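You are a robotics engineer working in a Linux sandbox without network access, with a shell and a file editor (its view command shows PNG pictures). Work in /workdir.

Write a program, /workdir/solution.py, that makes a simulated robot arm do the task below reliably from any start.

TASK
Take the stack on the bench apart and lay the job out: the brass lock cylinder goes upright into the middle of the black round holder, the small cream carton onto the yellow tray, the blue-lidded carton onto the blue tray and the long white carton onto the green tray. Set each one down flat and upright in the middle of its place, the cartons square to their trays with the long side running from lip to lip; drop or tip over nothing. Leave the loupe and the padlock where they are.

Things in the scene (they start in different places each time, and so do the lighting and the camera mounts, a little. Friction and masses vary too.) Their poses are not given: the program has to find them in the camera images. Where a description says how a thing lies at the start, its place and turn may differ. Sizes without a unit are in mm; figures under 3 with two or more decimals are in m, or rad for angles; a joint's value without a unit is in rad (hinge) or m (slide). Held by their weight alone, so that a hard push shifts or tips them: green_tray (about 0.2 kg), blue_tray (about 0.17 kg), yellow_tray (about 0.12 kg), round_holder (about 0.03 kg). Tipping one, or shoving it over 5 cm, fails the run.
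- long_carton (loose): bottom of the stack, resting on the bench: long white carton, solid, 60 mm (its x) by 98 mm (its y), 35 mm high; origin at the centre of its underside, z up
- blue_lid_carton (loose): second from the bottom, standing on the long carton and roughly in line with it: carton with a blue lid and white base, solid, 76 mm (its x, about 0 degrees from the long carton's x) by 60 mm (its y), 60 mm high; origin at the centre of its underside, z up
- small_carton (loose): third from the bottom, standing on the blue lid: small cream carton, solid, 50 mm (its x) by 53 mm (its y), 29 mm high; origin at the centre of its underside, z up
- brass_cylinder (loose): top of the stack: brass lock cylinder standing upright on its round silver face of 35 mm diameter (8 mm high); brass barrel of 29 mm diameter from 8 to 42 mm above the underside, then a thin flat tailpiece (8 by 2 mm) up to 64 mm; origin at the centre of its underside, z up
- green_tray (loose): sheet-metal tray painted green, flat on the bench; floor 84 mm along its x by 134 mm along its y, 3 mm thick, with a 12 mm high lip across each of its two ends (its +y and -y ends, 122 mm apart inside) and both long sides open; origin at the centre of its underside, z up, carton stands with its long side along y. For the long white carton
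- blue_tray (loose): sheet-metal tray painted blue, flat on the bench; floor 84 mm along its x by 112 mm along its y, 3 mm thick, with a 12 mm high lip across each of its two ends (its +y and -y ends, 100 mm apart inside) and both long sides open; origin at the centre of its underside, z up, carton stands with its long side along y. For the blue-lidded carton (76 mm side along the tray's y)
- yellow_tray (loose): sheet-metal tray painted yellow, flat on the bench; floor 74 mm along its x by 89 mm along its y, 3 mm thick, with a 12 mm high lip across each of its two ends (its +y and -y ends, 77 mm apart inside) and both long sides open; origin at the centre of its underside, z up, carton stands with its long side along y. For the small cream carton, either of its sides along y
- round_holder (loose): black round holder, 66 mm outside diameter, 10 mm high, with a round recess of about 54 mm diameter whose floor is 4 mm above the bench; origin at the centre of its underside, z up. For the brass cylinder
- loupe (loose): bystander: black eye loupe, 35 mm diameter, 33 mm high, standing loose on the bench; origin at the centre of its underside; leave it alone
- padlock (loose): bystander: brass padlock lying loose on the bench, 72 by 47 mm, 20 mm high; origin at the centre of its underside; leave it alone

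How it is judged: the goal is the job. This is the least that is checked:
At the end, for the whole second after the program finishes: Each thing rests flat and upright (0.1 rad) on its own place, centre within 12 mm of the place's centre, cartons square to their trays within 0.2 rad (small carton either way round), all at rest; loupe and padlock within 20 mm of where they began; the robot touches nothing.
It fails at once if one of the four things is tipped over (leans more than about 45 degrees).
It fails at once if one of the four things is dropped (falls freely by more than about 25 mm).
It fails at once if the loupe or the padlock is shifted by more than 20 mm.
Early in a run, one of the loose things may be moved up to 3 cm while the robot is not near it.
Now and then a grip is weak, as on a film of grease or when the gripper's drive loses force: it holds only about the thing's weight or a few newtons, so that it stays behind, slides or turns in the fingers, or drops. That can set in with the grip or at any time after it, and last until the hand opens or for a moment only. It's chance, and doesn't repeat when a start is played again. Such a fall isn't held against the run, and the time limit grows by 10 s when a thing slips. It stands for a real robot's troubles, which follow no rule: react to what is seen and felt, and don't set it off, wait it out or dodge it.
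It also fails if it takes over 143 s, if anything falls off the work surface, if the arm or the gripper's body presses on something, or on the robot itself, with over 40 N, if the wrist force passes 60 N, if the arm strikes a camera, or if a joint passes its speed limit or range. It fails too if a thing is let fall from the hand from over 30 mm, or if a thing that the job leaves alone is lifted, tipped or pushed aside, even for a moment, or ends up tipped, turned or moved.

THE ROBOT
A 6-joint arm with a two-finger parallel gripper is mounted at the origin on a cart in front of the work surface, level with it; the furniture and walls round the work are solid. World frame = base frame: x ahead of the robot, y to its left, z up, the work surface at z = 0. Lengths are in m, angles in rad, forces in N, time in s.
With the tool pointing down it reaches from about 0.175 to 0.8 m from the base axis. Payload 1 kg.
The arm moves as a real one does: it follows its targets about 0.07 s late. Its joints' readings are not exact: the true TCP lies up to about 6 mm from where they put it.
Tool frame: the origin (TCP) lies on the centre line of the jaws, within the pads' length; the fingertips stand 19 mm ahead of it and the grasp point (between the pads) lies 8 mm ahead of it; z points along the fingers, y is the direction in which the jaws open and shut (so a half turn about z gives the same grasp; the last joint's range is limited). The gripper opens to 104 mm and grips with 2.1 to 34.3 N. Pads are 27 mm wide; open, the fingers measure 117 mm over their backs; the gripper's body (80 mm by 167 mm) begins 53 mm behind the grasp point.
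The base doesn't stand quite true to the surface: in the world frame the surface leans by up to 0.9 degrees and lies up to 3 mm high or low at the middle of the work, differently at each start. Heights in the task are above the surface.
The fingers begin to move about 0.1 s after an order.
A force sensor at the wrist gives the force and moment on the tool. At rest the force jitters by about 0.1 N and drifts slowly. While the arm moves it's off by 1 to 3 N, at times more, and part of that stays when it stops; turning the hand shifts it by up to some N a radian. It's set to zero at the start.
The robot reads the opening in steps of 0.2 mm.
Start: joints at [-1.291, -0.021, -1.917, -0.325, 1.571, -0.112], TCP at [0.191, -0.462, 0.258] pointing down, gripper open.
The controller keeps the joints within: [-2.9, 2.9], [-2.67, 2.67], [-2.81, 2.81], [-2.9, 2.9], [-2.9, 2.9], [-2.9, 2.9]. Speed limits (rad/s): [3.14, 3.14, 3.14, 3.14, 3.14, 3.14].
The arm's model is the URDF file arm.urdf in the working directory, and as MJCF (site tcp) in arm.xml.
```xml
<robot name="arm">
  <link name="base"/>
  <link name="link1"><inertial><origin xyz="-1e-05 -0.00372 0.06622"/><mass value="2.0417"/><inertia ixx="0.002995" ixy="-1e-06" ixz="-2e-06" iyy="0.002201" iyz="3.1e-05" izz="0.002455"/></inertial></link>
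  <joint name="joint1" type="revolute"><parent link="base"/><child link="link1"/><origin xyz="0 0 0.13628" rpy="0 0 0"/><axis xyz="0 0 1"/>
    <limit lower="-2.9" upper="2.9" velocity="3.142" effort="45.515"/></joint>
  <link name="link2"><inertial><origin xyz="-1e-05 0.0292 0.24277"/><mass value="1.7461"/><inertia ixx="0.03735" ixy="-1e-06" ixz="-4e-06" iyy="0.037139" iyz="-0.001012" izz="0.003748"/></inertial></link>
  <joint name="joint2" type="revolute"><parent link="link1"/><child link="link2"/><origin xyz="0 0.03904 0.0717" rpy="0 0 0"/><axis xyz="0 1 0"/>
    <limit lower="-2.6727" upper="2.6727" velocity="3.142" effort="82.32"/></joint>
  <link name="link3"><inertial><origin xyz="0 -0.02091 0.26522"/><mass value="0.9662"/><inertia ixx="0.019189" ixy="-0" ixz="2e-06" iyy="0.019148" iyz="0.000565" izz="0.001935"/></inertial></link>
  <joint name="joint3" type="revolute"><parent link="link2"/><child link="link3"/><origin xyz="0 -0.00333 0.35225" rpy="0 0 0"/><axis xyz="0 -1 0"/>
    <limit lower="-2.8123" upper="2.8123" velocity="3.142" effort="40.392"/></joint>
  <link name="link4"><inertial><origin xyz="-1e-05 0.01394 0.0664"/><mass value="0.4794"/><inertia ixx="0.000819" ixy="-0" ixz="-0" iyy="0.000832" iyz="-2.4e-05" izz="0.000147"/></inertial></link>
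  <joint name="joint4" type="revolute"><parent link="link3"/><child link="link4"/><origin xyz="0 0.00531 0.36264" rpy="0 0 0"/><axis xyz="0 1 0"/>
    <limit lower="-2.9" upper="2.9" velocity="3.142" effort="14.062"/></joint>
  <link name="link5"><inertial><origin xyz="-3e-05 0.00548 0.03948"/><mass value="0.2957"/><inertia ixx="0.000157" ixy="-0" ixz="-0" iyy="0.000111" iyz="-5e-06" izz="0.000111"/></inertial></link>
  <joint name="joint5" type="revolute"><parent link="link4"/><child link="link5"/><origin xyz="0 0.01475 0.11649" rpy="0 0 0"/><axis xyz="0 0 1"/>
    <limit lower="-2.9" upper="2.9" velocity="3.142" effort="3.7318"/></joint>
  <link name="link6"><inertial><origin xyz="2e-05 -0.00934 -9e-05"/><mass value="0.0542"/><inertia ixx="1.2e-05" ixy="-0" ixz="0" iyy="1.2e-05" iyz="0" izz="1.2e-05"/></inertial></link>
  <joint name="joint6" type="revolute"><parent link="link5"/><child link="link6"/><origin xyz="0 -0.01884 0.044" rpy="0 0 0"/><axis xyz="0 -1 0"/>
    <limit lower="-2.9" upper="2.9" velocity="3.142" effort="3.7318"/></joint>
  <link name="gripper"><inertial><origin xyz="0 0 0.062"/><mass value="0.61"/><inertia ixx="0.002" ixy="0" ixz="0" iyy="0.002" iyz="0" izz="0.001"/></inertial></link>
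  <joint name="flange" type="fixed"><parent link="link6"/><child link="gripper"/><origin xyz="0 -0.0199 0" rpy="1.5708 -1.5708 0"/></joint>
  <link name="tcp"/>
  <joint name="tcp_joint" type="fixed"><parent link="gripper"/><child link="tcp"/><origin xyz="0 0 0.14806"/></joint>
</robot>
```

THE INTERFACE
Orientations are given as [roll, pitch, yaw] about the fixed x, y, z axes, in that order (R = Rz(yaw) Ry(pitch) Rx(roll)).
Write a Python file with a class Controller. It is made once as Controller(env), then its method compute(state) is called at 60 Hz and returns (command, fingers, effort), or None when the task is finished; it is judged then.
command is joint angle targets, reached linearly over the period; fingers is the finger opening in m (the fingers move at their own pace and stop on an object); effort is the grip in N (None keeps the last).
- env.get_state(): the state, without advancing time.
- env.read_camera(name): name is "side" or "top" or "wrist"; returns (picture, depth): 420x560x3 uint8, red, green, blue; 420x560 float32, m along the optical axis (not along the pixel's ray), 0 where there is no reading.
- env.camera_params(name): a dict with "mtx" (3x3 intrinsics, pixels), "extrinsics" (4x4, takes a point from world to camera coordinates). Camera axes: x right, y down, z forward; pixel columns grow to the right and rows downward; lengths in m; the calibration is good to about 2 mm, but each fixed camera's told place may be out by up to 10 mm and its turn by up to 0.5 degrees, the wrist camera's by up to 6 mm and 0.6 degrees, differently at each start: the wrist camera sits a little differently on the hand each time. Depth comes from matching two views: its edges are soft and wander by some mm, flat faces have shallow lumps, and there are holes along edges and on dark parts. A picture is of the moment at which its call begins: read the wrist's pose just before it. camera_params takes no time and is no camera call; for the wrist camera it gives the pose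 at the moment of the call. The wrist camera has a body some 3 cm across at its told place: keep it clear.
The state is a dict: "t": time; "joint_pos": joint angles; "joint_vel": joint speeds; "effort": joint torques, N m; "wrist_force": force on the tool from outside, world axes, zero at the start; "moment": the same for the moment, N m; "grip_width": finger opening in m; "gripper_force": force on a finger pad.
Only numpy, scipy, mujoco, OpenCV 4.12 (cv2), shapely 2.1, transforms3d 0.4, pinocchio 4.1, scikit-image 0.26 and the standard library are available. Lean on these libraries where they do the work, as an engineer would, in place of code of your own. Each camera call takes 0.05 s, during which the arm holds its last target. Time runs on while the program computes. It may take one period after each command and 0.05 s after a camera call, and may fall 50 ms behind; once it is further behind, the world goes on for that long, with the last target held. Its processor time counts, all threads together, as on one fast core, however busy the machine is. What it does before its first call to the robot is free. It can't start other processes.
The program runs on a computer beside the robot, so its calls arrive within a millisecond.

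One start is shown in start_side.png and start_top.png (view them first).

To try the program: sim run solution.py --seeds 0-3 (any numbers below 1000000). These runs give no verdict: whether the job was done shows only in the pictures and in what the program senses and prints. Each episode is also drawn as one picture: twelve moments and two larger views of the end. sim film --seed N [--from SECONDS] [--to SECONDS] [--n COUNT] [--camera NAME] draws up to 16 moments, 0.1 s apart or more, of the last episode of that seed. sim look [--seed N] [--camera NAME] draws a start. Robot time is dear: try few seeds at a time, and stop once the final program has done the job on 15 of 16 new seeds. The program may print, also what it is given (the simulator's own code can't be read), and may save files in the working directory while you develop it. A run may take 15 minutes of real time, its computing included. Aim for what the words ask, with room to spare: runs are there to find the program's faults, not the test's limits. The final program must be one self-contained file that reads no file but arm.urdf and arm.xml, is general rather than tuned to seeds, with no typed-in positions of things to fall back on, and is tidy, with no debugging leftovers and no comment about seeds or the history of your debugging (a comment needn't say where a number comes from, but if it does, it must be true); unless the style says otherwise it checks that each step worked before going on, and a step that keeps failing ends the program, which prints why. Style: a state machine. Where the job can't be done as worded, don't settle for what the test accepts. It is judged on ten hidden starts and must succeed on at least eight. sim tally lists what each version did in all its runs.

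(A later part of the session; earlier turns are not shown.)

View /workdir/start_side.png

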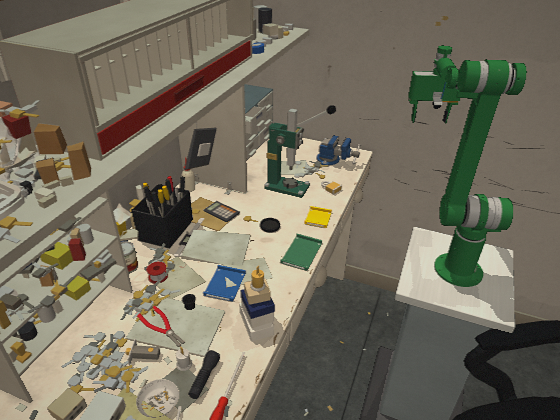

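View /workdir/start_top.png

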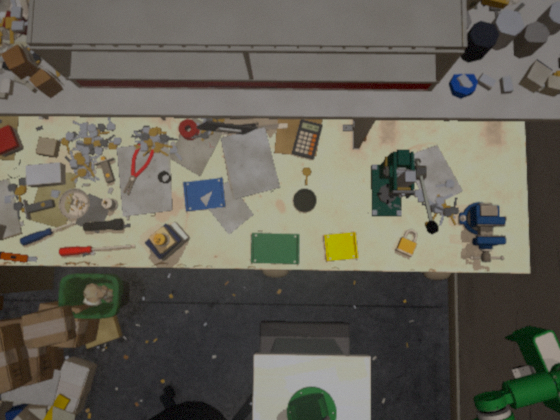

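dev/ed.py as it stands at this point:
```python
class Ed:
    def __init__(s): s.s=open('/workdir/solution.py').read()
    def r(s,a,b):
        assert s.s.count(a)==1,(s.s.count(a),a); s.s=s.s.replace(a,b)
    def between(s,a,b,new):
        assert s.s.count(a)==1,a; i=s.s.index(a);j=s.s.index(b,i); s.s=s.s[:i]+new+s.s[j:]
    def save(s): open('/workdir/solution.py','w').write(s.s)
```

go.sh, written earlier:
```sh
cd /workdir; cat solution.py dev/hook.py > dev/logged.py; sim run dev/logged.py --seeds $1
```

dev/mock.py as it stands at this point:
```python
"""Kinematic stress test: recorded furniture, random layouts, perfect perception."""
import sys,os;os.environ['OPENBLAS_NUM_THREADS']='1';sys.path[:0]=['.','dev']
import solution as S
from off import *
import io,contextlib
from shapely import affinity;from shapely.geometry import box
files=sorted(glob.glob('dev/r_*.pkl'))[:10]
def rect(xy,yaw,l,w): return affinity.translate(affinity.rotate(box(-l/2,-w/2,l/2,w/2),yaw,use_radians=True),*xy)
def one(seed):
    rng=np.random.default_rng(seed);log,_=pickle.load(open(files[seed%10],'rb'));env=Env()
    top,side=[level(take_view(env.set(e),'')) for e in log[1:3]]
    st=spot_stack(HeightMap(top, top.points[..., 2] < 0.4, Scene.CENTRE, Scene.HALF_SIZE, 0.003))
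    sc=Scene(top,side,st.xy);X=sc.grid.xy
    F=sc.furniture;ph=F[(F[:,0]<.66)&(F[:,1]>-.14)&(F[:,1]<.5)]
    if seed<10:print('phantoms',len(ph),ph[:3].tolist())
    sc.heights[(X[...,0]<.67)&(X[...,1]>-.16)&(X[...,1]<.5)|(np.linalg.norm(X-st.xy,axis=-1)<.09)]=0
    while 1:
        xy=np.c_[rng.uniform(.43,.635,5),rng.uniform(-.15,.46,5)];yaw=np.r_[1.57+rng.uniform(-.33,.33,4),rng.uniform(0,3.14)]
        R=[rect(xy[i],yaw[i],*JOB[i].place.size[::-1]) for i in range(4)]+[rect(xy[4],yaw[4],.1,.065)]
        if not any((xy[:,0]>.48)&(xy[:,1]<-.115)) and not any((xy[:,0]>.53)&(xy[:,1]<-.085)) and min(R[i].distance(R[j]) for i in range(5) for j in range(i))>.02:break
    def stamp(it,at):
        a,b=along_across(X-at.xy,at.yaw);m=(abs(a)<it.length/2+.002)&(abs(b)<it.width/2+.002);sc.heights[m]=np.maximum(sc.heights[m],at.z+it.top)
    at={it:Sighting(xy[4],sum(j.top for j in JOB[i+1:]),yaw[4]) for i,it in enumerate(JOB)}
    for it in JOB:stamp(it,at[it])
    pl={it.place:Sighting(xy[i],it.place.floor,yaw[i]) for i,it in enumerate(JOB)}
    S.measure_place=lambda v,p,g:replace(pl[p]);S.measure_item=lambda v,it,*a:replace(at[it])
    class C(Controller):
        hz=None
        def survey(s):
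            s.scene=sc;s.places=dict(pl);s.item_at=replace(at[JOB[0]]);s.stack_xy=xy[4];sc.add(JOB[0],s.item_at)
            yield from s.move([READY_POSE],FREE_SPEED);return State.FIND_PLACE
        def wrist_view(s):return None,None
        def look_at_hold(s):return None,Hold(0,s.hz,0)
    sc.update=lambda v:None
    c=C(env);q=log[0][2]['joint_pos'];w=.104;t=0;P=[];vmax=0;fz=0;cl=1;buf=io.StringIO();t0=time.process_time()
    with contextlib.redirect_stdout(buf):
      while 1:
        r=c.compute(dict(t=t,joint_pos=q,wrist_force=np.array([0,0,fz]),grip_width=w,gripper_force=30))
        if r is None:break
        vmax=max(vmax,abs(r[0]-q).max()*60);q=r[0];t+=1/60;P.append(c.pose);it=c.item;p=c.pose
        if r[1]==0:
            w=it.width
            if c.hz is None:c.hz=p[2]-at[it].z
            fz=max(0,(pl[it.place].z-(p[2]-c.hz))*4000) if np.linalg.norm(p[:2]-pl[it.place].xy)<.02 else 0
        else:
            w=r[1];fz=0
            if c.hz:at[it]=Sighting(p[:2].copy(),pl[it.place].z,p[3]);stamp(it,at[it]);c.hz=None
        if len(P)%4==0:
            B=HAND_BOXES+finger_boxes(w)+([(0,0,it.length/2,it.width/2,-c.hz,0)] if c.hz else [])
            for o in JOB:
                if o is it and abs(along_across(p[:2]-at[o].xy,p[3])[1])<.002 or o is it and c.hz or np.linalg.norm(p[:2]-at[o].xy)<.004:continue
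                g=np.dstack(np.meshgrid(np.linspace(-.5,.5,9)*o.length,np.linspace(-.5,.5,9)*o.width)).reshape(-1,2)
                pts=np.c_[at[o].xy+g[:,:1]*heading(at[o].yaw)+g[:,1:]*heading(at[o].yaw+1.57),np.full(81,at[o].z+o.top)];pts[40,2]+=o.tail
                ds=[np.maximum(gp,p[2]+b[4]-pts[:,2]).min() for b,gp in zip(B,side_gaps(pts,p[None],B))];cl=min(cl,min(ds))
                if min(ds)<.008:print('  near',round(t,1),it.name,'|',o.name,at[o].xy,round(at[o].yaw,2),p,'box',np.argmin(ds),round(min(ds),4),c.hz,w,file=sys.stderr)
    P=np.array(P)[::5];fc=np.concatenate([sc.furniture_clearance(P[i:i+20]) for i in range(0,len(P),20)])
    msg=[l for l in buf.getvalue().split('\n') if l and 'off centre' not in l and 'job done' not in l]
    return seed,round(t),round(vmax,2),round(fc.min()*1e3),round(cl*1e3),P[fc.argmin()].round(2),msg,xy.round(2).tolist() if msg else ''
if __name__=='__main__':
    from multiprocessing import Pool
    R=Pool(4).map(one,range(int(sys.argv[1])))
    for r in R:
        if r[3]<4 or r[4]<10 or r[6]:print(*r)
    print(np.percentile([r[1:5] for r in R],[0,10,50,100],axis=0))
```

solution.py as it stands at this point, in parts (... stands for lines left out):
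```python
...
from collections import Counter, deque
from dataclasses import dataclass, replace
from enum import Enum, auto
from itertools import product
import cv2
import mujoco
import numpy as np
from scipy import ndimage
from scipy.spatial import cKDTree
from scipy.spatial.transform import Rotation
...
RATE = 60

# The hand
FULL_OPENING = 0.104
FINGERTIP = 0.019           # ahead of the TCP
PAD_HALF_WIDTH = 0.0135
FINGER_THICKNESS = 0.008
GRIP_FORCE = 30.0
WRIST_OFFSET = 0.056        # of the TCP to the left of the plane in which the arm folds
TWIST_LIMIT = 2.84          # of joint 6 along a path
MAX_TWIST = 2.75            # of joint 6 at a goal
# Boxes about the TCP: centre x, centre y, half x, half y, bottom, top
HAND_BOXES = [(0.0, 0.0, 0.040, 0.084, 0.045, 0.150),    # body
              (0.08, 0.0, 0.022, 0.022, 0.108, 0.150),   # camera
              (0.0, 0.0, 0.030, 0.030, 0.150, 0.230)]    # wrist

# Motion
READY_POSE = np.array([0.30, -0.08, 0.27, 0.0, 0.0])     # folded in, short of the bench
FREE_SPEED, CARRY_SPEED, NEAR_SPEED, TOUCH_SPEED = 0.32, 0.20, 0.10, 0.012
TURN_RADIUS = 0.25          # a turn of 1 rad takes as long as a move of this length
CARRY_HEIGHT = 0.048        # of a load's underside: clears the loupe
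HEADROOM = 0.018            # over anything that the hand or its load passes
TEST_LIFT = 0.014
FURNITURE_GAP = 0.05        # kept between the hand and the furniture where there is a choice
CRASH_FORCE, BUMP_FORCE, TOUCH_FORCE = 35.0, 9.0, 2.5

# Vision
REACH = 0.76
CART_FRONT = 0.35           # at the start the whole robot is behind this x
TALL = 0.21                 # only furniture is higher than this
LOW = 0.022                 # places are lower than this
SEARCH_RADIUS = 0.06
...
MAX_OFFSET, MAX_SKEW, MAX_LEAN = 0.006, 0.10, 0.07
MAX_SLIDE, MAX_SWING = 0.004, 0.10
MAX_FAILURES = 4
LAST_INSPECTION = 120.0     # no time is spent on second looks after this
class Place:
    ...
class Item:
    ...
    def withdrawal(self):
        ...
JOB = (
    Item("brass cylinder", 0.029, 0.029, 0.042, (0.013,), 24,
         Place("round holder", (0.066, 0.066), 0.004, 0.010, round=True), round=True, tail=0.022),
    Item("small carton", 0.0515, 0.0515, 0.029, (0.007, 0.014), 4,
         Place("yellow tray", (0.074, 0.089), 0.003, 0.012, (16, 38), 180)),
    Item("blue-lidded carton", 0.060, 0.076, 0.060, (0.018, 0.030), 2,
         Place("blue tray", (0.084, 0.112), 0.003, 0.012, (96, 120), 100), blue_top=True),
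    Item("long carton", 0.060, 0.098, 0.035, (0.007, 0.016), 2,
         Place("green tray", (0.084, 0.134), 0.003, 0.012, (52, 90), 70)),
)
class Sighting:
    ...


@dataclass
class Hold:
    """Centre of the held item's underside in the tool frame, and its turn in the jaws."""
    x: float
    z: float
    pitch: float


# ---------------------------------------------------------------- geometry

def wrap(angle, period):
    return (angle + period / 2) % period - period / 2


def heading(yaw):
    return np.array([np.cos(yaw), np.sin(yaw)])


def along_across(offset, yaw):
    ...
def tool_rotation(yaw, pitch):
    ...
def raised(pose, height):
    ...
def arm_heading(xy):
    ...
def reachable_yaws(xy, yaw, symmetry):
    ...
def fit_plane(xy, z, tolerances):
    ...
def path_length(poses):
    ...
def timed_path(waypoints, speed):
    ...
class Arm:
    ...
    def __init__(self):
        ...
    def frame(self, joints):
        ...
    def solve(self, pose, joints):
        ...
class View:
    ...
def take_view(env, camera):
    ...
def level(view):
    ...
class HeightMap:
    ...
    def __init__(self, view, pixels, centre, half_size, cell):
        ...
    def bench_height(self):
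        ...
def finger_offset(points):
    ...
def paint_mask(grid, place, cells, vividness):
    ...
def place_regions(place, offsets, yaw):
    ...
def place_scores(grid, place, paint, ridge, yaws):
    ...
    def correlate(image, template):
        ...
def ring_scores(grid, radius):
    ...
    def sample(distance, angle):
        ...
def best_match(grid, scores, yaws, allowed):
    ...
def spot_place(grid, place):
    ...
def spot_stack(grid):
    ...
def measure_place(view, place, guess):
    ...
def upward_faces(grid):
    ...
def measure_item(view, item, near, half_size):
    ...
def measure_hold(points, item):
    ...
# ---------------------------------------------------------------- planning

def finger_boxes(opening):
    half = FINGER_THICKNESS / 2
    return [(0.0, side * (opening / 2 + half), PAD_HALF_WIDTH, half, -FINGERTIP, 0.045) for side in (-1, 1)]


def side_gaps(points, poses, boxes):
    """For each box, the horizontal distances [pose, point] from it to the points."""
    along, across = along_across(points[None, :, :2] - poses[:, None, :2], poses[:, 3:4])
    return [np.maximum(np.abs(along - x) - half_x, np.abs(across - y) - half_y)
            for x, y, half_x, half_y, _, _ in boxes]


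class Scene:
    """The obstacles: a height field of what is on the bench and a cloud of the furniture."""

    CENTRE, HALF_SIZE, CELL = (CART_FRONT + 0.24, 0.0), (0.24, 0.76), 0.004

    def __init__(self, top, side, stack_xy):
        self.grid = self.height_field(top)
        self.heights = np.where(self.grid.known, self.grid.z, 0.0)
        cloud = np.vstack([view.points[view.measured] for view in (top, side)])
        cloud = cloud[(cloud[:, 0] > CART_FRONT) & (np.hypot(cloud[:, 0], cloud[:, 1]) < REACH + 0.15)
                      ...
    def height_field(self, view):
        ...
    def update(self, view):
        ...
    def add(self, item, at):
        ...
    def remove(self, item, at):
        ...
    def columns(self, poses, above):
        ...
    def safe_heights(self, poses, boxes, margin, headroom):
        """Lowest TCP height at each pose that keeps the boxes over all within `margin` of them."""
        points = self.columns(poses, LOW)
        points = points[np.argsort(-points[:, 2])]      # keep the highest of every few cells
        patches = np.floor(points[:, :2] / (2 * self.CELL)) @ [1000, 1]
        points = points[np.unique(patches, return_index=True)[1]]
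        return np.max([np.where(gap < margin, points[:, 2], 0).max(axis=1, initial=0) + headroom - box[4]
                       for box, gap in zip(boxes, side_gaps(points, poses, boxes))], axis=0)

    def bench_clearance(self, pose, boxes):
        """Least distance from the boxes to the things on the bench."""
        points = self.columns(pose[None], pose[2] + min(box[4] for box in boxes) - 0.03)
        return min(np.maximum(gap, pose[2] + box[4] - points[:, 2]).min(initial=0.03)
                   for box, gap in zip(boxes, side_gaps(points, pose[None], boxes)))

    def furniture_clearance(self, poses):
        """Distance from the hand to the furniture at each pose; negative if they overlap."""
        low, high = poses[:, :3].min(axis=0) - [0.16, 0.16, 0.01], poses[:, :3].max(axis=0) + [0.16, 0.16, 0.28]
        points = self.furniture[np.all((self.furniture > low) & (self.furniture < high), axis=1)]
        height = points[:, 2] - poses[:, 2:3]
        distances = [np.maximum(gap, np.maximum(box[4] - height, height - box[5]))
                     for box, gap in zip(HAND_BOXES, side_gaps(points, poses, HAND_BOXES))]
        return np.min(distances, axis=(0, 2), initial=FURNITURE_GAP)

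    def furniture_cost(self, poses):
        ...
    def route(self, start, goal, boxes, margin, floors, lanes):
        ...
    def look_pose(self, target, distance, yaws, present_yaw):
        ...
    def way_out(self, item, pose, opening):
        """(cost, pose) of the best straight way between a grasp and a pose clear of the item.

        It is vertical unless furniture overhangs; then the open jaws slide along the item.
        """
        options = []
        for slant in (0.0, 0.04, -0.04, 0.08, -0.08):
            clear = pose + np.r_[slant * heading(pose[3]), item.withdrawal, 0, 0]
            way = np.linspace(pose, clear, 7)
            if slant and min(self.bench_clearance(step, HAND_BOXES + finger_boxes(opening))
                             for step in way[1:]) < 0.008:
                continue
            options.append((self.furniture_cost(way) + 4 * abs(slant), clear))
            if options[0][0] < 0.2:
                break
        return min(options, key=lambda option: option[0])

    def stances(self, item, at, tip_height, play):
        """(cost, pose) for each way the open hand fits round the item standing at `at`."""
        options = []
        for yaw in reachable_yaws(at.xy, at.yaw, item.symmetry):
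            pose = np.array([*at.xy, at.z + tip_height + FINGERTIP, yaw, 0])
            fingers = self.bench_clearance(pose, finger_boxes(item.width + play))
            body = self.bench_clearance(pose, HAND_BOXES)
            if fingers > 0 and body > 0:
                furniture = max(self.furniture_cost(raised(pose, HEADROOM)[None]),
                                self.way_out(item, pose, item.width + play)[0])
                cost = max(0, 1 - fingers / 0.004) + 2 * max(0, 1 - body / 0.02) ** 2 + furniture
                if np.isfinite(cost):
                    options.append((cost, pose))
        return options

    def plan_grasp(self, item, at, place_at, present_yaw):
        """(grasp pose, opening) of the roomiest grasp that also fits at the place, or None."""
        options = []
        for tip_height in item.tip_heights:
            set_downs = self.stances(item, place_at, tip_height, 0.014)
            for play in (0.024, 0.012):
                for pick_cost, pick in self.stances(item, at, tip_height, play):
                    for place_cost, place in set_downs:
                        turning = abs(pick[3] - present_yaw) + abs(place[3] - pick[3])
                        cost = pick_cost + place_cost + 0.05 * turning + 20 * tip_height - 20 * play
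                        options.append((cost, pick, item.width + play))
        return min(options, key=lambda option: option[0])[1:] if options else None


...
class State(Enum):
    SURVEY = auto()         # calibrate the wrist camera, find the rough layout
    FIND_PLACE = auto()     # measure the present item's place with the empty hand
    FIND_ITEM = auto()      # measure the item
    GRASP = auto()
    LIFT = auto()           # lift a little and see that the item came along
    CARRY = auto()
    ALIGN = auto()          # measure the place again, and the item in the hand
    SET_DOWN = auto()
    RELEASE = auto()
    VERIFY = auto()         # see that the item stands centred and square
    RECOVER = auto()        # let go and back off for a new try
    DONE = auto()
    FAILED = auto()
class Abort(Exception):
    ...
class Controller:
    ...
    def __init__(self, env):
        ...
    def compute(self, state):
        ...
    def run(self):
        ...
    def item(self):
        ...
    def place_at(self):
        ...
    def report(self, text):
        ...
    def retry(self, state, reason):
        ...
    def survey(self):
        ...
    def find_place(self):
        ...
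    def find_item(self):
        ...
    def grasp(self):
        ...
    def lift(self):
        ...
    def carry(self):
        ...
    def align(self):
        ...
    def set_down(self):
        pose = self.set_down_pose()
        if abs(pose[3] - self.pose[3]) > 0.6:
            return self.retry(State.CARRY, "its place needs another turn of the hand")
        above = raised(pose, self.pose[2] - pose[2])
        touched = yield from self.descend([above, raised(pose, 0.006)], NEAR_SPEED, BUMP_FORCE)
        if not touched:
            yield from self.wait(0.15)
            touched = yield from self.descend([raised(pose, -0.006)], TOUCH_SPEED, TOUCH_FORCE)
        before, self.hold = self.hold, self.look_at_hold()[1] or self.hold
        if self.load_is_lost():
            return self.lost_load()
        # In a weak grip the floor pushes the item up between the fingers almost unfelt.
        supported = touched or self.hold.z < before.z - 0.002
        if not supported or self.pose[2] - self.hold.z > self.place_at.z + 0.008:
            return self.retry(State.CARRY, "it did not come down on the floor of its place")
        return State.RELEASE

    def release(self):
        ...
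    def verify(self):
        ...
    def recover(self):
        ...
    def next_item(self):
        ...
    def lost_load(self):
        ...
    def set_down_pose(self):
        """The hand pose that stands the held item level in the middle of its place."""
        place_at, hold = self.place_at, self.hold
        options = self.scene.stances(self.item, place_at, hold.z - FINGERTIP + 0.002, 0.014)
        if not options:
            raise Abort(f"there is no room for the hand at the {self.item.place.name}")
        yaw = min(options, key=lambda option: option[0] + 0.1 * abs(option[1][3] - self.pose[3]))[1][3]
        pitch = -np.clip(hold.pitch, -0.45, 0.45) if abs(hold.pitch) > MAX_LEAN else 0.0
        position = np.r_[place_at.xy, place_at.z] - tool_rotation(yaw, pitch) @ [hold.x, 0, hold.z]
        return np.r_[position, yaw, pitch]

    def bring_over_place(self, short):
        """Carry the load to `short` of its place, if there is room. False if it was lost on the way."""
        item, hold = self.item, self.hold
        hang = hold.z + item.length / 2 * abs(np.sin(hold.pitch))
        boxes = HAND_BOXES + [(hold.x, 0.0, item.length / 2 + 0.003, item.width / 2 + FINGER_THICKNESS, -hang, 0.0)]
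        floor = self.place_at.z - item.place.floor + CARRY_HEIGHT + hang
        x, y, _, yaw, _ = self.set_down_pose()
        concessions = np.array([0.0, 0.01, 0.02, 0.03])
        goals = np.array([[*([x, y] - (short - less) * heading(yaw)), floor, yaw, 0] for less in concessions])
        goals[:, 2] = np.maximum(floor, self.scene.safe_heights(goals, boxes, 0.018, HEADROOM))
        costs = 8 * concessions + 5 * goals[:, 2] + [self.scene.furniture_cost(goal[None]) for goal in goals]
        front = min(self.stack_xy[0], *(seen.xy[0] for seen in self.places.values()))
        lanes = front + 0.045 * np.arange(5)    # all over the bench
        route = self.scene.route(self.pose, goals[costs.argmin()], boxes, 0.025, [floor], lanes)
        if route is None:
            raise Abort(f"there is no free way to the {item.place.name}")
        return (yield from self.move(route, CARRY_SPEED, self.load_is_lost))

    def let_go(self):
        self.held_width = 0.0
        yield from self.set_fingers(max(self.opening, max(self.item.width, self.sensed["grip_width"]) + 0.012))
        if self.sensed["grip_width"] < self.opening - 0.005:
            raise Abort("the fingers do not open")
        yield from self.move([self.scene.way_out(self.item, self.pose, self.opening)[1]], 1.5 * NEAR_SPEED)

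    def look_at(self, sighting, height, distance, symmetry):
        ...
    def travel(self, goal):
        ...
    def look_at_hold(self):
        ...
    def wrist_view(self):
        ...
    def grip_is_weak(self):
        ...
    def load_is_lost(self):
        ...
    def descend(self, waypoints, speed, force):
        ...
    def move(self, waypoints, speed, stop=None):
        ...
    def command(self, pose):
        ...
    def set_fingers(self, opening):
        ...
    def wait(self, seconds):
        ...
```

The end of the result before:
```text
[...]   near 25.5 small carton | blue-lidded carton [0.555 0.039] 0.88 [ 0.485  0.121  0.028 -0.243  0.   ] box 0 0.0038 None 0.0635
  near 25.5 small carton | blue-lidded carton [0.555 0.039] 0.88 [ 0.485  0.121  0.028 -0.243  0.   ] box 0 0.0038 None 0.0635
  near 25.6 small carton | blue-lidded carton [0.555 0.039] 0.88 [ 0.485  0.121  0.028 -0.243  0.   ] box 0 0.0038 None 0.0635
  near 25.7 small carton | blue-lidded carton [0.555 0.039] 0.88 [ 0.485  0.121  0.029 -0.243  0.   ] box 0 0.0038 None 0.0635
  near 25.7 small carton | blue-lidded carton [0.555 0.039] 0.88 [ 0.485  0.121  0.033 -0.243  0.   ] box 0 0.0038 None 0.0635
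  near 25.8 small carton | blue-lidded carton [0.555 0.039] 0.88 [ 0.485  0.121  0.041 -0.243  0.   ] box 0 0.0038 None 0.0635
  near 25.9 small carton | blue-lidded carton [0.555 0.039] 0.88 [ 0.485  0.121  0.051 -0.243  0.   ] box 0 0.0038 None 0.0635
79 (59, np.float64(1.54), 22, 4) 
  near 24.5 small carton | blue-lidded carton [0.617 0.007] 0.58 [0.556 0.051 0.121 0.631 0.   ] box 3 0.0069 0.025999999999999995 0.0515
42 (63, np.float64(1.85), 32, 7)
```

```bash
cd /workdir; sed -i 's/+ 2 \* max(0, 1 - body \/ 0.02) \*\* 2/+ 4 * max(0, 1 - body \/ 0.02) ** 2/' solution.py; python3 -m pyflakes solution.py; awk 'length>118' solution.py; sim run solution.py --seeds 1000-1007
```

```text
seed 1000: ran (68.84 s, 3.79 s of it while the program computed)
  peaks (forces smoothed over 0.04 s; joint_speed as a share of its limit): {'wrist_N': 5.37, 'joint_speed': 0.58}
  printed:
    [  17.7 s] brass cylinder on the round holder: 1.6 mm off centre, 0.00 rad off square, leaning 0.02 rad
    [  32.0 s] small carton on the yellow tray: 1.4 mm off centre, 0.02 rad off square, leaning 0.03 rad
    [  45.9 s] blue-lidded carton on the blue tray: 2.0 mm off centre, 0.00 rad off square, leaning 0.03 rad
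    [  61.3 s] long carton on the green tray: 1.2 mm off centre, 0.00 rad off square, leaning 0.01 rad
    [  63.7 s] blue-lidded carton on the blue tray: 1.5 mm off centre, 0.03 rad off square, leaning 0.02 rad
    [  65.8 s] small carton on the yellow tray: 1.5 mm off centre, 0.03 rad off square, leaning 0.02 rad
    [  67.4 s] brass cylinder on the round holder: 1.5 mm off centre, 0.00 rad off square, leaning 0.02 rad
    [  67.4 s] job done
seed 1001: ran (67.34 s, 4.19 s of it while the program computed)
  peaks (forces smoothed over 0.04 s; joint_speed as a share of its limit): {'wrist_N': 3.75, 'joint_speed': 0.6}
  printed:
    [  19.3 s] brass cylinder on the round holder: 2.3 mm off centre, 0.00 rad off square, leaning 0.01 rad
    [  32.9 s] small carton on the yellow tray: 1.2 mm off centre, 0.01 rad off square, leaning 0.01 rad
    [  46.3 s] blue-lidded carton on the blue tray: 2.3 mm off centre, 0.01 rad off square, leaning 0.01 rad
    [  60.0 s] long carton on the green tray: 0.7 mm off centre, 0.01 rad off square, leaning 0.01 rad
    [  61.8 s] blue-lidded carton on the blue tray: 1.8 mm off centre, 0.01 rad off square, leaning 0.01 rad
    [  64.0 s] small carton on the yellow tray: 1.7 mm off centre, 0.00 rad off square, leaning 0.00 rad
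    [  65.9 s] brass cylinder on the round holder: 2.2 mm off centre, 0.00 rad off square, leaning 0.01 rad
    [  65.9 s] job done
seed 1002: ran (69.18 s, 4.03 s of it while the program computed)
  peaks (forces smoothed over 0.04 s; joint_speed as a share of its limit): {'wrist_N': 3.72, 'joint_speed': 0.43}
  printed:
    [  19.8 s] brass cylinder on the round holder: 1.6 mm off centre, 0.00 rad off square, leaning 0.01 rad
    [  32.8 s] small carton on the yellow tray: 1.2 mm off centre, 0.02 rad off square, leaning 0.01 rad
    [  46.6 s] blue-lidded carton on the blue tray: 0.5 mm off centre, 0.02 rad off square, leaning 0.02 rad
    [  61.3 s] long carton on the green tray: 0.5 mm off centre, 0.01 rad off square, leaning 0.01 rad
    [  64.1 s] blue-lidded carton on the blue tray: 0.8 mm off centre, 0.02 rad off square, leaning 0.02 rad
    [  66.1 s] small carton on the yellow tray: 1.4 mm off centre, 0.01 rad off square, leaning 0.01 rad
    [  67.8 s] brass cylinder on the round holder: 1.0 mm off centre, 0.00 rad off square, leaning 0.01 rad
    [  67.8 s] job done
seed 1003: ran (71.18 s, 3.84 s of it while the program computed)
  peaks (forces smoothed over 0.04 s; joint_speed as a share of its limit): {'wrist_N': 3.59, 'joint_speed': 0.62}
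  printed:
    [  18.5 s] brass cylinder on the round holder: 2.6 mm off centre, 0.00 rad off square, leaning 0.04 rad
    [  31.9 s] small carton on the yellow tray: 1.3 mm off centre, 0.01 rad off square, leaning 0.01 rad
    [  46.6 s] blue-lidded carton on the blue tray: 2.5 mm off centre, 0.00 rad off square, leaning 0.02 rad
    [  62.0 s] long carton on the green tray: 0.3 mm off centre, 0.02 rad off square, leaning 0.01 rad
    [  64.7 s] blue-lidded carton on the blue tray: 2.8 mm off centre, 0.00 rad off square, leaning 0.01 rad
    [  67.3 s] small carton on the yellow tray: 2.2 mm off centre, 0.01 rad off square, leaning 0.01 rad
    [  69.7 s] brass cylinder on the round holder: 2.6 mm off centre, 0.00 rad off square, leaning 0.03 rad
    [  69.7 s] job done
seed 1004: ran (70.83 s, 3.88 s of it while the program computed)
  peaks (forces smoothed over 0.04 s; joint_speed as a share of its limit): {'wrist_N': 3.97, 'joint_speed': 0.48}
  printed:
    [  17.3 s] brass cylinder on the round holder: 2.4 mm off centre, 0.00 rad off square, leaning 0.02 rad
    [  32.1 s] small carton on the yellow tray: 1.1 mm off centre, 0.03 rad off square, leaning 0.02 rad
    [  46.8 s] blue-lidded carton on the blue tray: 1.6 mm off centre, 0.01 rad off square, leaning 0.02 rad
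    [  63.2 s] long carton on the green tray: 1.6 mm off centre, 0.01 rad off square, leaning 0.01 rad
    [  65.8 s] blue-lidded carton on the blue tray: 0.7 mm off centre, 0.02 rad off square, leaning 0.02 rad
    [  67.7 s] small carton on the yellow tray: 1.9 mm off centre, 0.02 rad off square, leaning 0.01 rad
    [  69.4 s] brass cylinder on the round holder: 1.8 mm off centre, 0.00 rad off square, leaning 0.01 rad
    [  69.4 s] job done
seed 1005: ran (71.93 s, 3.76 s of it while the program computed)
  peaks (forces smoothed over 0.04 s; joint_speed as a share of its limit): {'wrist_N': 3.79, 'joint_speed': 0.51}
  printed:
    [  18.3 s] brass cylinder on the round holder: 2.3 mm off centre, 0.00 rad off square, leaning 0.02 rad
    [  32.9 s] small carton on the yellow tray: 0.7 mm off centre, 0.02 rad off square, leaning 0.01 rad
    [  49.7 s] blue-lidded carton on the blue tray: 1.6 mm off centre, 0.01 rad off square, leaning 0.00 rad
    [  62.7 s] long carton on the green tray: 0.9 mm off centre, 0.00 rad off square, leaning 0.01 rad
    [  64.5 s] blue-lidded carton on the blue tray: 1.2 mm off centre, 0.02 rad off square, leaning 0.00 rad
    [  67.6 s] small carton on the yellow tray: 1.0 mm off centre, 0.03 rad off square, leaning 0.01 rad
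    [  70.5 s] brass cylinder on the round holder: 1.1 mm off centre, 0.00 rad off square, leaning 0.01 rad
    [  70.5 s] job done
seed 1006: ran (38.19 s, 1.86 s of it while the program computed)
  peaks (forces smoothed over 0.04 s; joint_speed as a share of its limit): {'wrist_N': 4.34, 'joint_speed': 0.45}
  printed:
    [  22.2 s] brass cylinder on the round holder: 4.8 mm off centre, 0.00 rad off square, leaning 0.01 rad
    [  26.9 s] small carton: there is no room for the hand; trying again
    [  29.9 s] small carton: there is no room for the hand; trying again
    [  33.3 s] small carton: there is no room for the hand; trying again
    [  36.8 s] giving up on the small carton: there is no room for the hand, 4 times
    [  36.8 s] job NOT done
seed 1007: ran (71.42 s, 3.7 s of it while the program computed)
  peaks (forces smoothed over 0.04 s; joint_speed as a share of its limit): {'wrist_N': 3.9, 'joint_speed': 0.45}
  printed:
    [  19.6 s] brass cylinder on the round holder: 1.4 mm off centre, 0.00 rad off square, leaning 0.03 rad
    [  33.5 s] small carton on the yellow tray: 0.3 mm off centre, 0.02 rad off square, leaning 0.02 rad
    [  48.8 s] blue-lidded carton on the blue tray: 1.6 mm off centre, 0.00 rad off square, leaning 0.02 rad
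    [  64.4 s] long carton on the green tray: 1.6 mm off centre, 0.01 rad off square, leaning 0.02 rad
    [  66.5 s] blue-lidded carton on the blue tray: 1.8 mm off centre, 0.02 rad off square, leaning 0.02 rad
    [  68.2 s] small carton on the yellow tray: 1.1 mm off centre, 0.02 rad off square, leaning 0.02 rad
    [  70.0 s] brass cylinder on the round holder: 0.5 mm off centre, 0.00 rad off square, leaning 0.02 rad
    [  70.0 s] job done
seed 1000 drawn, picture: /workdir/pics/film_28_1000.png
seed 1001 drawn, picture: /workdir/pics/film_28_1001.png
seed 1002 drawn, picture: /workdir/pics/film_28_1002.png
seed 1003 drawn, picture: /workdir/pics/film_28_1003.png
seed 1004 drawn, picture: /workdir/pics/film_28_1004.png
seed 1005 drawn, picture: /workdir/pics/film_28_1005.png
seed 1006 drawn, picture: /workdir/pics/film_28_1006.png
seed 1007 drawn, picture: /workdir/pics/film_28_1007.png
8 run
```

```bash
cd /workdir; sh dev/go.sh 1006 | tail -4; cut -c1-220 $(ls -t dev/r_*.txt | head -1)
```

View /workdir/pics/film_28_1006.png

```text
    [  32.6 s] job NOT done
    /workdir/dev/r_219611022
seed 1006 drawn, picture: /workdir/pics/film_29_1006.png
1 run
3.1 survey:brass pose [ 0.3  -0.08  0.27 -0.    0.  ] w 0.1038 gf 0 F [0.6 0.1 0. ] | 
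5.1 find_place:brass pose [0.4705 0.0695 0.144  0.     0.    ] w 0.1038 gf 0 F [0.4 0.  0.4] | {'xy': array([0.502, 0.072]), 'z': 0.0048, 'yaw': 0.0, 'lean': 0.0}
7.7 find_item:brass pose [0.5336 0.1443 0.256  1.5708 0.    ] w 0.1038 gf 0 F [ 0.3  0.8 -0.2] | {'xy': array([0.6077, 0.1712]), 'z': 0.1261, 'yaw': 0.5191, 'lean': 0.0202}
11.3 grasp:brass pose [0.6077 0.1712 0.1581 2.8753 0.    ] w 0.0284 gf 30 F [-0.3  1.   0.4] | 
12.0 lift:brass pose [0.6077 0.1712 0.1721 2.8753 0.    ] w 0.0284 gf 30 F [-0.4  0.9 -0.9] | {'x': -0.0005, 'z': 0.0329, 'pitch': -0.0078}
13.9 carry:brass pose [0.5158 0.0582 0.0818 2.3562 0.    ] w 0.0284 gf 30 F [ 0.   1.5 -1. ] | 
14.1 align:brass pose [0.5158 0.0582 0.0818 2.3562 0.    ] w 0.0284 gf 30 F [ 0.2  1.  -0.9] | ({'x': -0.0005, 'z': 0.0328, 'pitch': -0.0103}, {'xy': array([0.5015, 0.0715]), 'z': 0.0049, 'yaw': 0.0, 'lean': 0.0})
16.1 set_down:brass pose [0.5012 0.0718 0.0344 2.3562 0.    ] w 0.0284 gf 30 F [-0.8  1.1  2.9] | 
17.4 release:brass pose [0.5012 0.0718 0.1034 2.3562 0.    ] w 0.0410 gf 0 F [0.  0.9 0.2] | 
18.5 verify:brass pose [0.5192 0.0538 0.1469 2.3562 0.    ] w 0.1038 gf 0 F [ 0.3  1.2 -0.2] | 
20.7 find_place:small pose [0.543  0.3934 0.143  1.309  0.    ] w 0.1038 gf 0 F [0.5 0.6 0.2] | {'xy': array([0.531, 0.4  ]), 'z': 0.0081, 'yaw': 1.2828, 'lean': 0.0}
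22.8 find_item:small pose [0.537  0.2066 0.214  0.7854 0.    ] w 0.1038 gf 0 F [0.  0.3 0.6] | {'xy': array([0.6118, 0.1741]), 'z': 0.0981, 'yaw': 3.075, 'lean': 0.0275}
22.8 grasp:small pose [0.537  0.2066 0.214  0.7854 0.    ] w 0.1038 gf 0 F [0.  0.3 0.6] | 
25.7 find_item:small pose [ 0.5387  0.2041  0.2171 -1.6374  0.    ] w 0.1038 gf 0 F [-0.3  0.4 -0.4] | {'xy': array([0.6109, 0.1716]), 'z': 0.0983, 'yaw': 3.0828, 'lean': 0.0124}
25.7 grasp:small pose [ 0.5387  0.2041  0.2171 -1.6374  0.    ] w 0.1038 gf 0 F [-0.3  0.4 -0.4] | 
29.1 find_item:small pose [0.5346 0.151  0.2173 1.512  0.    ] w 0.1038 gf 0 F [ 0.5  0.4 -0.3] | {'xy': array([0.611 , 0.1741]), 'z': 0.0981, 'yaw': 3.0677, 'lean': 0.022}
29.1 grasp:small pose [0.5346 0.151  0.2173 1.512  0.    ] w 0.1038 gf 0 F [ 0.5  0.4 -0.3] | 
32.6 find_item:small pose [ 0.5381  0.2046  0.2171 -1.6447  0.    ] w 0.1038 gf 0 F [-0.3  0.2  0.1] | {'xy': array([0.611 , 0.1718]), 'z': 0.0983, 'yaw': 3.094, 'lean': 0.014}
32.6 grasp:small pose [ 0.5381  0.2046  0.2171 -1.6447  0.    ] w 0.1038 gf 0 F [-0.3  0.2  0.1] |
```

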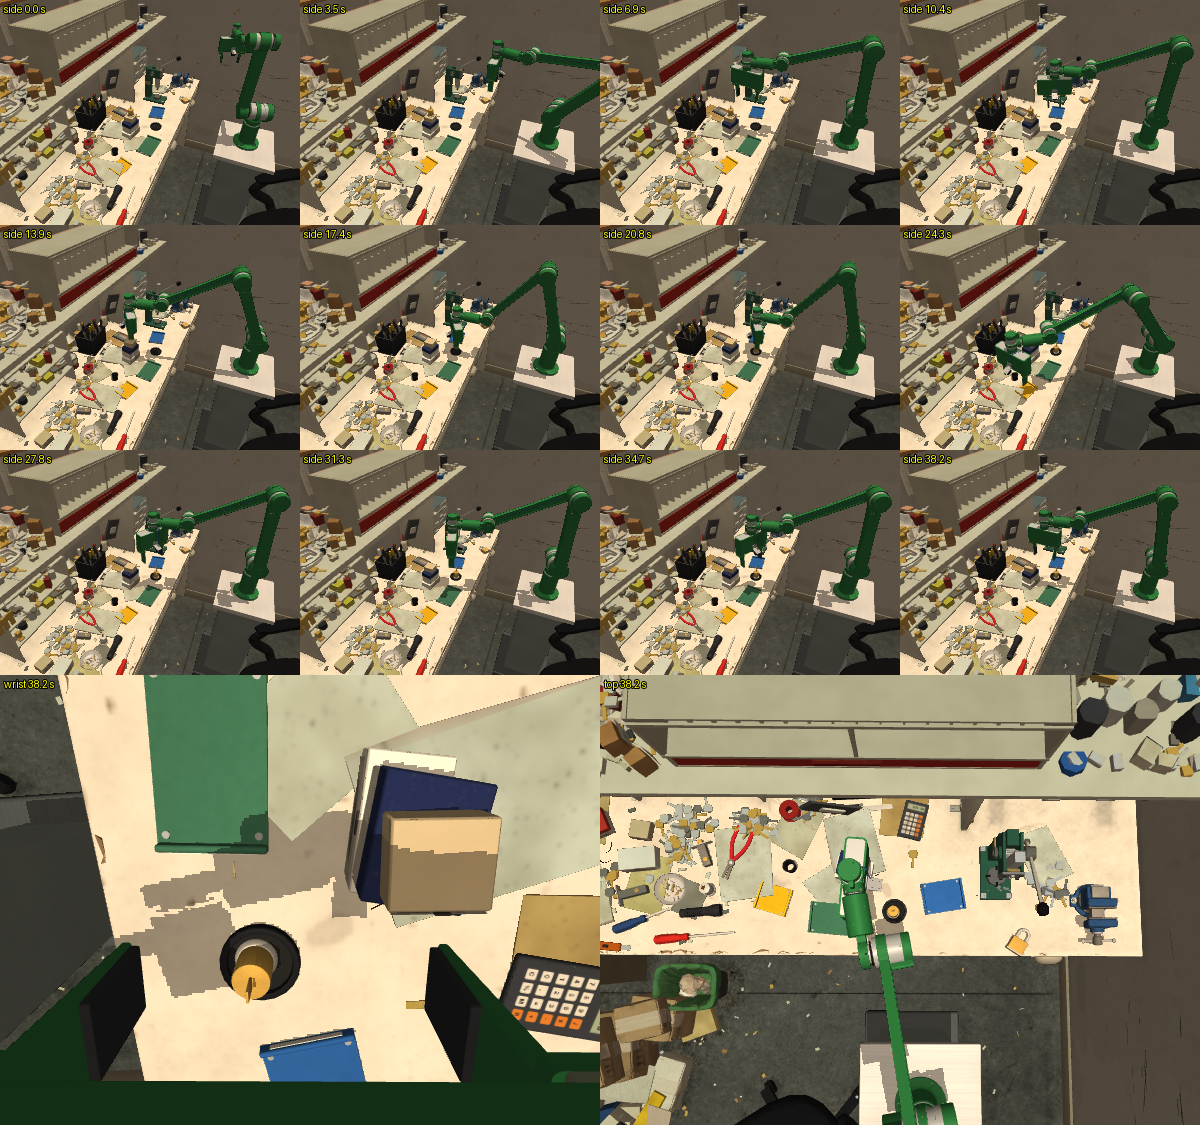

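```bash
cd /workdir/dev; python3 - <<'E'
from ed import Ed
e=Ed()
e.r("TEST_LIFT =","LEAN = 0.3                  # pitch of the hand where an upright hand does not fit\nTEST_LIFT =")
e.between("def side_gaps(","class Scene",'''def side_gaps(points, poses, boxes):
    """For each box, its horizontal distances [pose, point] and its bottom's height over the TCP."""
    along, across = along_across(points[None, :, :2] - poses[:, None, :2], poses[:, 3:4])
    c, s = np.cos(poses[:, 4:]), np.sin(poses[:, 4:])
    for x, y, half_x, half_y, bottom, top in boxes:
        z, half_z = (top + bottom) / 2, (top - bottom) / 2
        gap = np.maximum(np.abs(along - c * x + s * z) - c * half_x - np.abs(s) * half_z,
                         np.abs(across - y) - half_y)
        yield gap, (c * bottom + s * x - np.abs(s) * half_x)[:, 0]


''')
e.r("""+ headroom - box[4]
                       for box, gap in zip(boxes, side_gaps(points, poses, boxes))], axis=0)""","""+ headroom - bottom
                       for gap, bottom in side_gaps(points, poses, boxes)], axis=0)""")
e.r("""pose[2] + box[4] - points[:, 2]).min(initial=0.03)
                   for box, gap in zip(boxes, side_gaps(points, pose[None], boxes)))""","""pose[2] + bottom - points[:, 2]).min(initial=0.03)
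                   for gap, bottom in side_gaps(points, pose[None], boxes))""")
e.between("        height = points[:, 2] - poses[:, 2:3]","        return np.min(distances",'''        offsets = points - poses[:, None, :3]
        along, across = along_across(offsets, poses[:, 3:4])
        along, up = along_across(np.dstack([along, offsets[..., 2]]), poses[:, 4:])
        distances = [np.max([np.abs(along - x) - half_x, np.abs(across - y) - half_y, bottom - up, up - top], axis=0)
                     for x, y, half_x, half_y, bottom, top in HAND_BOXES]
''')
e.r("(0.0, 0.04, -0.04, 0.08, -0.08)","(0.0, 0.04, -0.04, 0.08, -0.08, 0.13, -0.13)")
e.r("def stances(self, item, at, tip_height, play):","def stances(self, item, at, height, pitch, play):")
e.r("""each way the open hand fits round the item standing at `at`.""","""each way the open hand fits round the item, the TCP `height` over `at`.""")
e.r("at.z + tip_height + FINGERTIP, yaw, 0])","at.z + height, yaw, pitch])")
e.between("        for tip_height in item.tip_heights:","        return min(options, key=lambda option: option[0])[1:]",'''        for pitch, tip_height in product((0.0, LEAN, -LEAN), item.tip_heights):
            handicap = 3 * abs(pitch) + 20 * tip_height
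            if any(option[0] < handicap for option in options):
                continue
            height = tip_height + FINGERTIP + PAD_HALF_WIDTH * abs(pitch)
            set_downs = self.stances(item, place_at, height, pitch, RELEASE_PLAY)
            for play, tightness in ((0.024, 0.0), (0.012, 0.25)):
                picks = self.stances(item, at, height, pitch, play)
                for (pick_cost, pick), (place_cost, place) in product(picks, set_downs):
                    turning = abs(pick[3] - present_yaw) + abs(place[3] - pick[3])
                    cost = handicap + tightness + pick_cost + place_cost + 0.05 * turning
                    options.append((cost, pick, item.width + play))
''')
e.r("GRIP_FORCE = 30.0\n","GRIP_FORCE = 30.0\nRELEASE_PLAY = 0.013        # by which the jaws open to let go\n")
e.r('self.sensed["grip_width"]) + 0.012))','self.sensed["grip_width"]) + RELEASE_PLAY))')
e.r("""        yield from self.set_fingers(max(self.opening, max(self.item.width, self.sensed["grip_width"]) + RELEASE_PLAY))""","""        width = max(self.item.width, self.sensed["grip_width"])
        yield from self.set_fingers(max(self.opening, width + RELEASE_PLAY))""")
e.r("""    z: float
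    pitch: float
""",'''    z: float
    pitch: float

    def underside(self, hand_pitch):
        """How far that centre is ahead of the TCP, along the hand's heading, and below it."""
        ahead, _, up = tool_rotation(0, hand_pitch) @ [self.x, 0, self.z]
        return ahead, -up
''')
e.r("""        if not supported or self.pose[2] - self.hold.z > self.place_at.z + 0.008:""","""        gap = self.pose[2] - self.hold.underside(self.pose[4])[1] - self.place_at.z
        if not supported or gap > 0.008:""")
e.between("        place_at, hold = self.place_at, self.hold\n","    def bring_over_place",'''        pitch = -np.clip(self.hold.pitch, -0.45, 0.45) if abs(self.hold.pitch) > MAX_LEAN else 0.0
        ahead, below = self.hold.underside(pitch)
        options = self.scene.stances(self.item, self.place_at, below + 0.002, pitch, RELEASE_PLAY)
        if not options:
            raise Abort(f"there is no room for the hand at the {self.item.place.name}")
        yaw = min(options, key=lambda option: option[0] + 0.1 * abs(option[1][3] - self.pose[3]))[1][3]
        return np.r_[self.place_at.xy - ahead * heading(yaw), self.place_at.z + below, yaw, pitch]

''')
e.between("        hang = hold.z","        concessions =",'''        x, y, _, yaw, pitch = self.set_down_pose()
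        ahead, hang = hold.underside(pitch)
        hang += item.length / 2 * abs(np.sin(hold.pitch + self.pose[4]))
        load = (ahead, 0.0, item.length / 2 + 0.003, item.width / 2 + FINGER_THICKNESS, -hang, 0.0)
        boxes = HAND_BOXES + [load]
        floor = self.place_at.z - item.place.floor + CARRY_HEIGHT + hang
''')
e.r("floor, yaw, 0] for less","floor, yaw, pitch] for less")
e.save()
s=open('mock.py').read()
s=s.replace("return None,Hold(0,s.hz,0)","return None,Hold(-s.hz*np.sin(s.pose[4]),s.hz*np.cos(s.pose[4]),-s.pose[4])").replace("p[2]+b[4]-pts[:,2]).min() for b,gp in zip(B,side_gaps(pts,p[None],B))]","p[2]+b-pts[:,2]).min() for gp,b in side_gaps(pts,p[None],B)]").replace("if min(ds)<.008:","if 0:")
open('mock.py','w').write(s)
E
cd ..; python3 dev/mock.py 160 | grep -v phantom | cut -c1-130; sh dev/go.sh 1006;  cut -c1-220 $(ls -t dev/r_*.txt | head -1) | head -20
```

```text
13 66 1.59 36 9 [ 0.52 -0.05  0.17 -1.51  0.  ] [] 
19 65 1.8 1 12 [ 0.63 -0.07  0.07  1.69  0.  ] [] 
42 63 1.85 32 7 [0.62 0.04 0.22 1.62 0.  ] [] 
49 13 1.09 2 13 [ 0.6  -0.07  0.11  0.75 -0.3 ] ['[  13.4 s] stopping: there is no free way for the hand', '[  13.4 s] job NOT don
65 32 1.74 23 17 [ 0.62 -0.06  0.14 -1.34  0.  ] ['[  22.8 s] small carton: there is no room for the hand; trying again', '[  25.7
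128 66 2.07 23 2 [ 0.58 -0.08  0.09  1.33 -0.3 ] [] 
141 65 1.63 26 9 [ 0.62  0.11  0.16 -2.5   0.  ] [] 
[[13.     1.09   1.     2.   ]
 [59.     1.33  16.    12.   ]
 [63.     1.565 26.5   15.   ]
 [73.     2.27  50.    17.   ]]
seed 1006: ran (29.12 s, 2.76 s of it while the program computed)
  peaks (forces smoothed over 0.04 s; joint_speed as a share of its limit): {'wrist_N': 3.11, 'joint_speed': 0.52}
  printed:
    [  19.3 s] brass cylinder on the round holder: 1.6 mm off centre, 0.00 rad off square, leaning 0.02 rad
    [  27.7 s] stopping: there is no free way to the yellow tray
    [  27.7 s] job NOT done
    /workdir/dev/r_219938885
seed 1006 drawn, picture: /workdir/pics/film_30_1006.png
1 run
3.1 survey:brass pose [ 0.3  -0.08  0.27 -0.    0.  ] w 0.1038 gf 0 F [ 0.4  0.3 -0. ] | 
5.1 find_place:brass pose [0.4705 0.0695 0.144  0.     0.    ] w 0.1038 gf 0 F [0.4 0.2 0.3] | {'xy': array([0.502, 0.072]), 'z': 0.0048, 'yaw': 0.0, 'lean': 0.0}
7.7 find_item:brass pose [0.5336 0.1443 0.256  1.5708 0.    ] w 0.1038 gf 0 F [ 0.5  0.9 -0.1] | {'xy': array([0.6077, 0.1711]), 'z': 0.1261, 'yaw': 0.7854, 'lean': 0.0161}
11.8 grasp:brass pose [ 0.6077  0.1711  0.1621  2.8798 -0.3   ] w 0.0284 gf 30 F [-0.3  0.8  0.1] | 
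12.6 lift:brass pose [ 0.6077  0.1711  0.1761  2.8798 -0.3   ] w 0.0284 gf 30 F [-0.1  0.8 -0.9] | {'x': 0.0088, 'z': 0.0356, 'pitch': 0.2737}
14.6 carry:brass pose [ 0.5153  0.0587  0.0859  2.3562 -0.2737] w 0.0284 gf 30 F [ 0.4  1.  -1.3] | 
14.8 align:brass pose [ 0.5153  0.0587  0.0859  2.3562 -0.2737] w 0.0284 gf 30 F [-0.6  0.8 -0.9] | ({'x': 0.0084, 'z': 0.0357, 'pitch': 0.2665}, {'xy': array([0.5025, 0.0715]), 'z': 0.0047, 'yaw': 0.0, 'lean': 0.0})
16.8 set_down:brass pose [ 0.5016  0.0724  0.0385  2.3562 -0.2665] w 0.0284 gf 30 F [0.1 1.1 2. ] | 
18.1 release:brass pose [ 0.5016  0.0724  0.1075  2.3562 -0.2665] w 0.0419 gf 0 F [0.2 1.1 0.4] | 
19.3 verify:brass pose [0.5202 0.0538 0.1467 2.3562 0.    ] w 0.1038 gf 0 F [ 0.2  0.9 -0.1] | 
21.5 find_place:small pose [0.543  0.3934 0.143  1.309  0.    ] w 0.1038 gf 0 F [ 0.3  1.  -0.1] | {'xy': array([0.531, 0.4  ]), 'z': 0.0082, 'yaw': 1.2828, 'lean': 0.0}
23.6 find_item:small pose [0.537  0.2065 0.214  0.7854 0.    ] w 0.1038 gf 0 F [0.7 0.4 0.1] | {'xy': array([0.6116, 0.1741]), 'z': 0.0981, 'yaw': 3.0828, 'lean': 0.0279}
27.0 grasp:small pose [ 0.6116  0.1741  0.1352 -0.0588  0.3   ] w 0.0495 gf 30 F [-0.3  0.4  0.5] | 
27.7 lift:small pose [ 0.6116  0.1741  0.1492 -0.0588  0.3   ] w 0.0495 gf 30 F [ 0.2 -0.2 -1.9] | {'x': -0.0095, 'z': 0.0365, 'pitch': -0.2826}
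```

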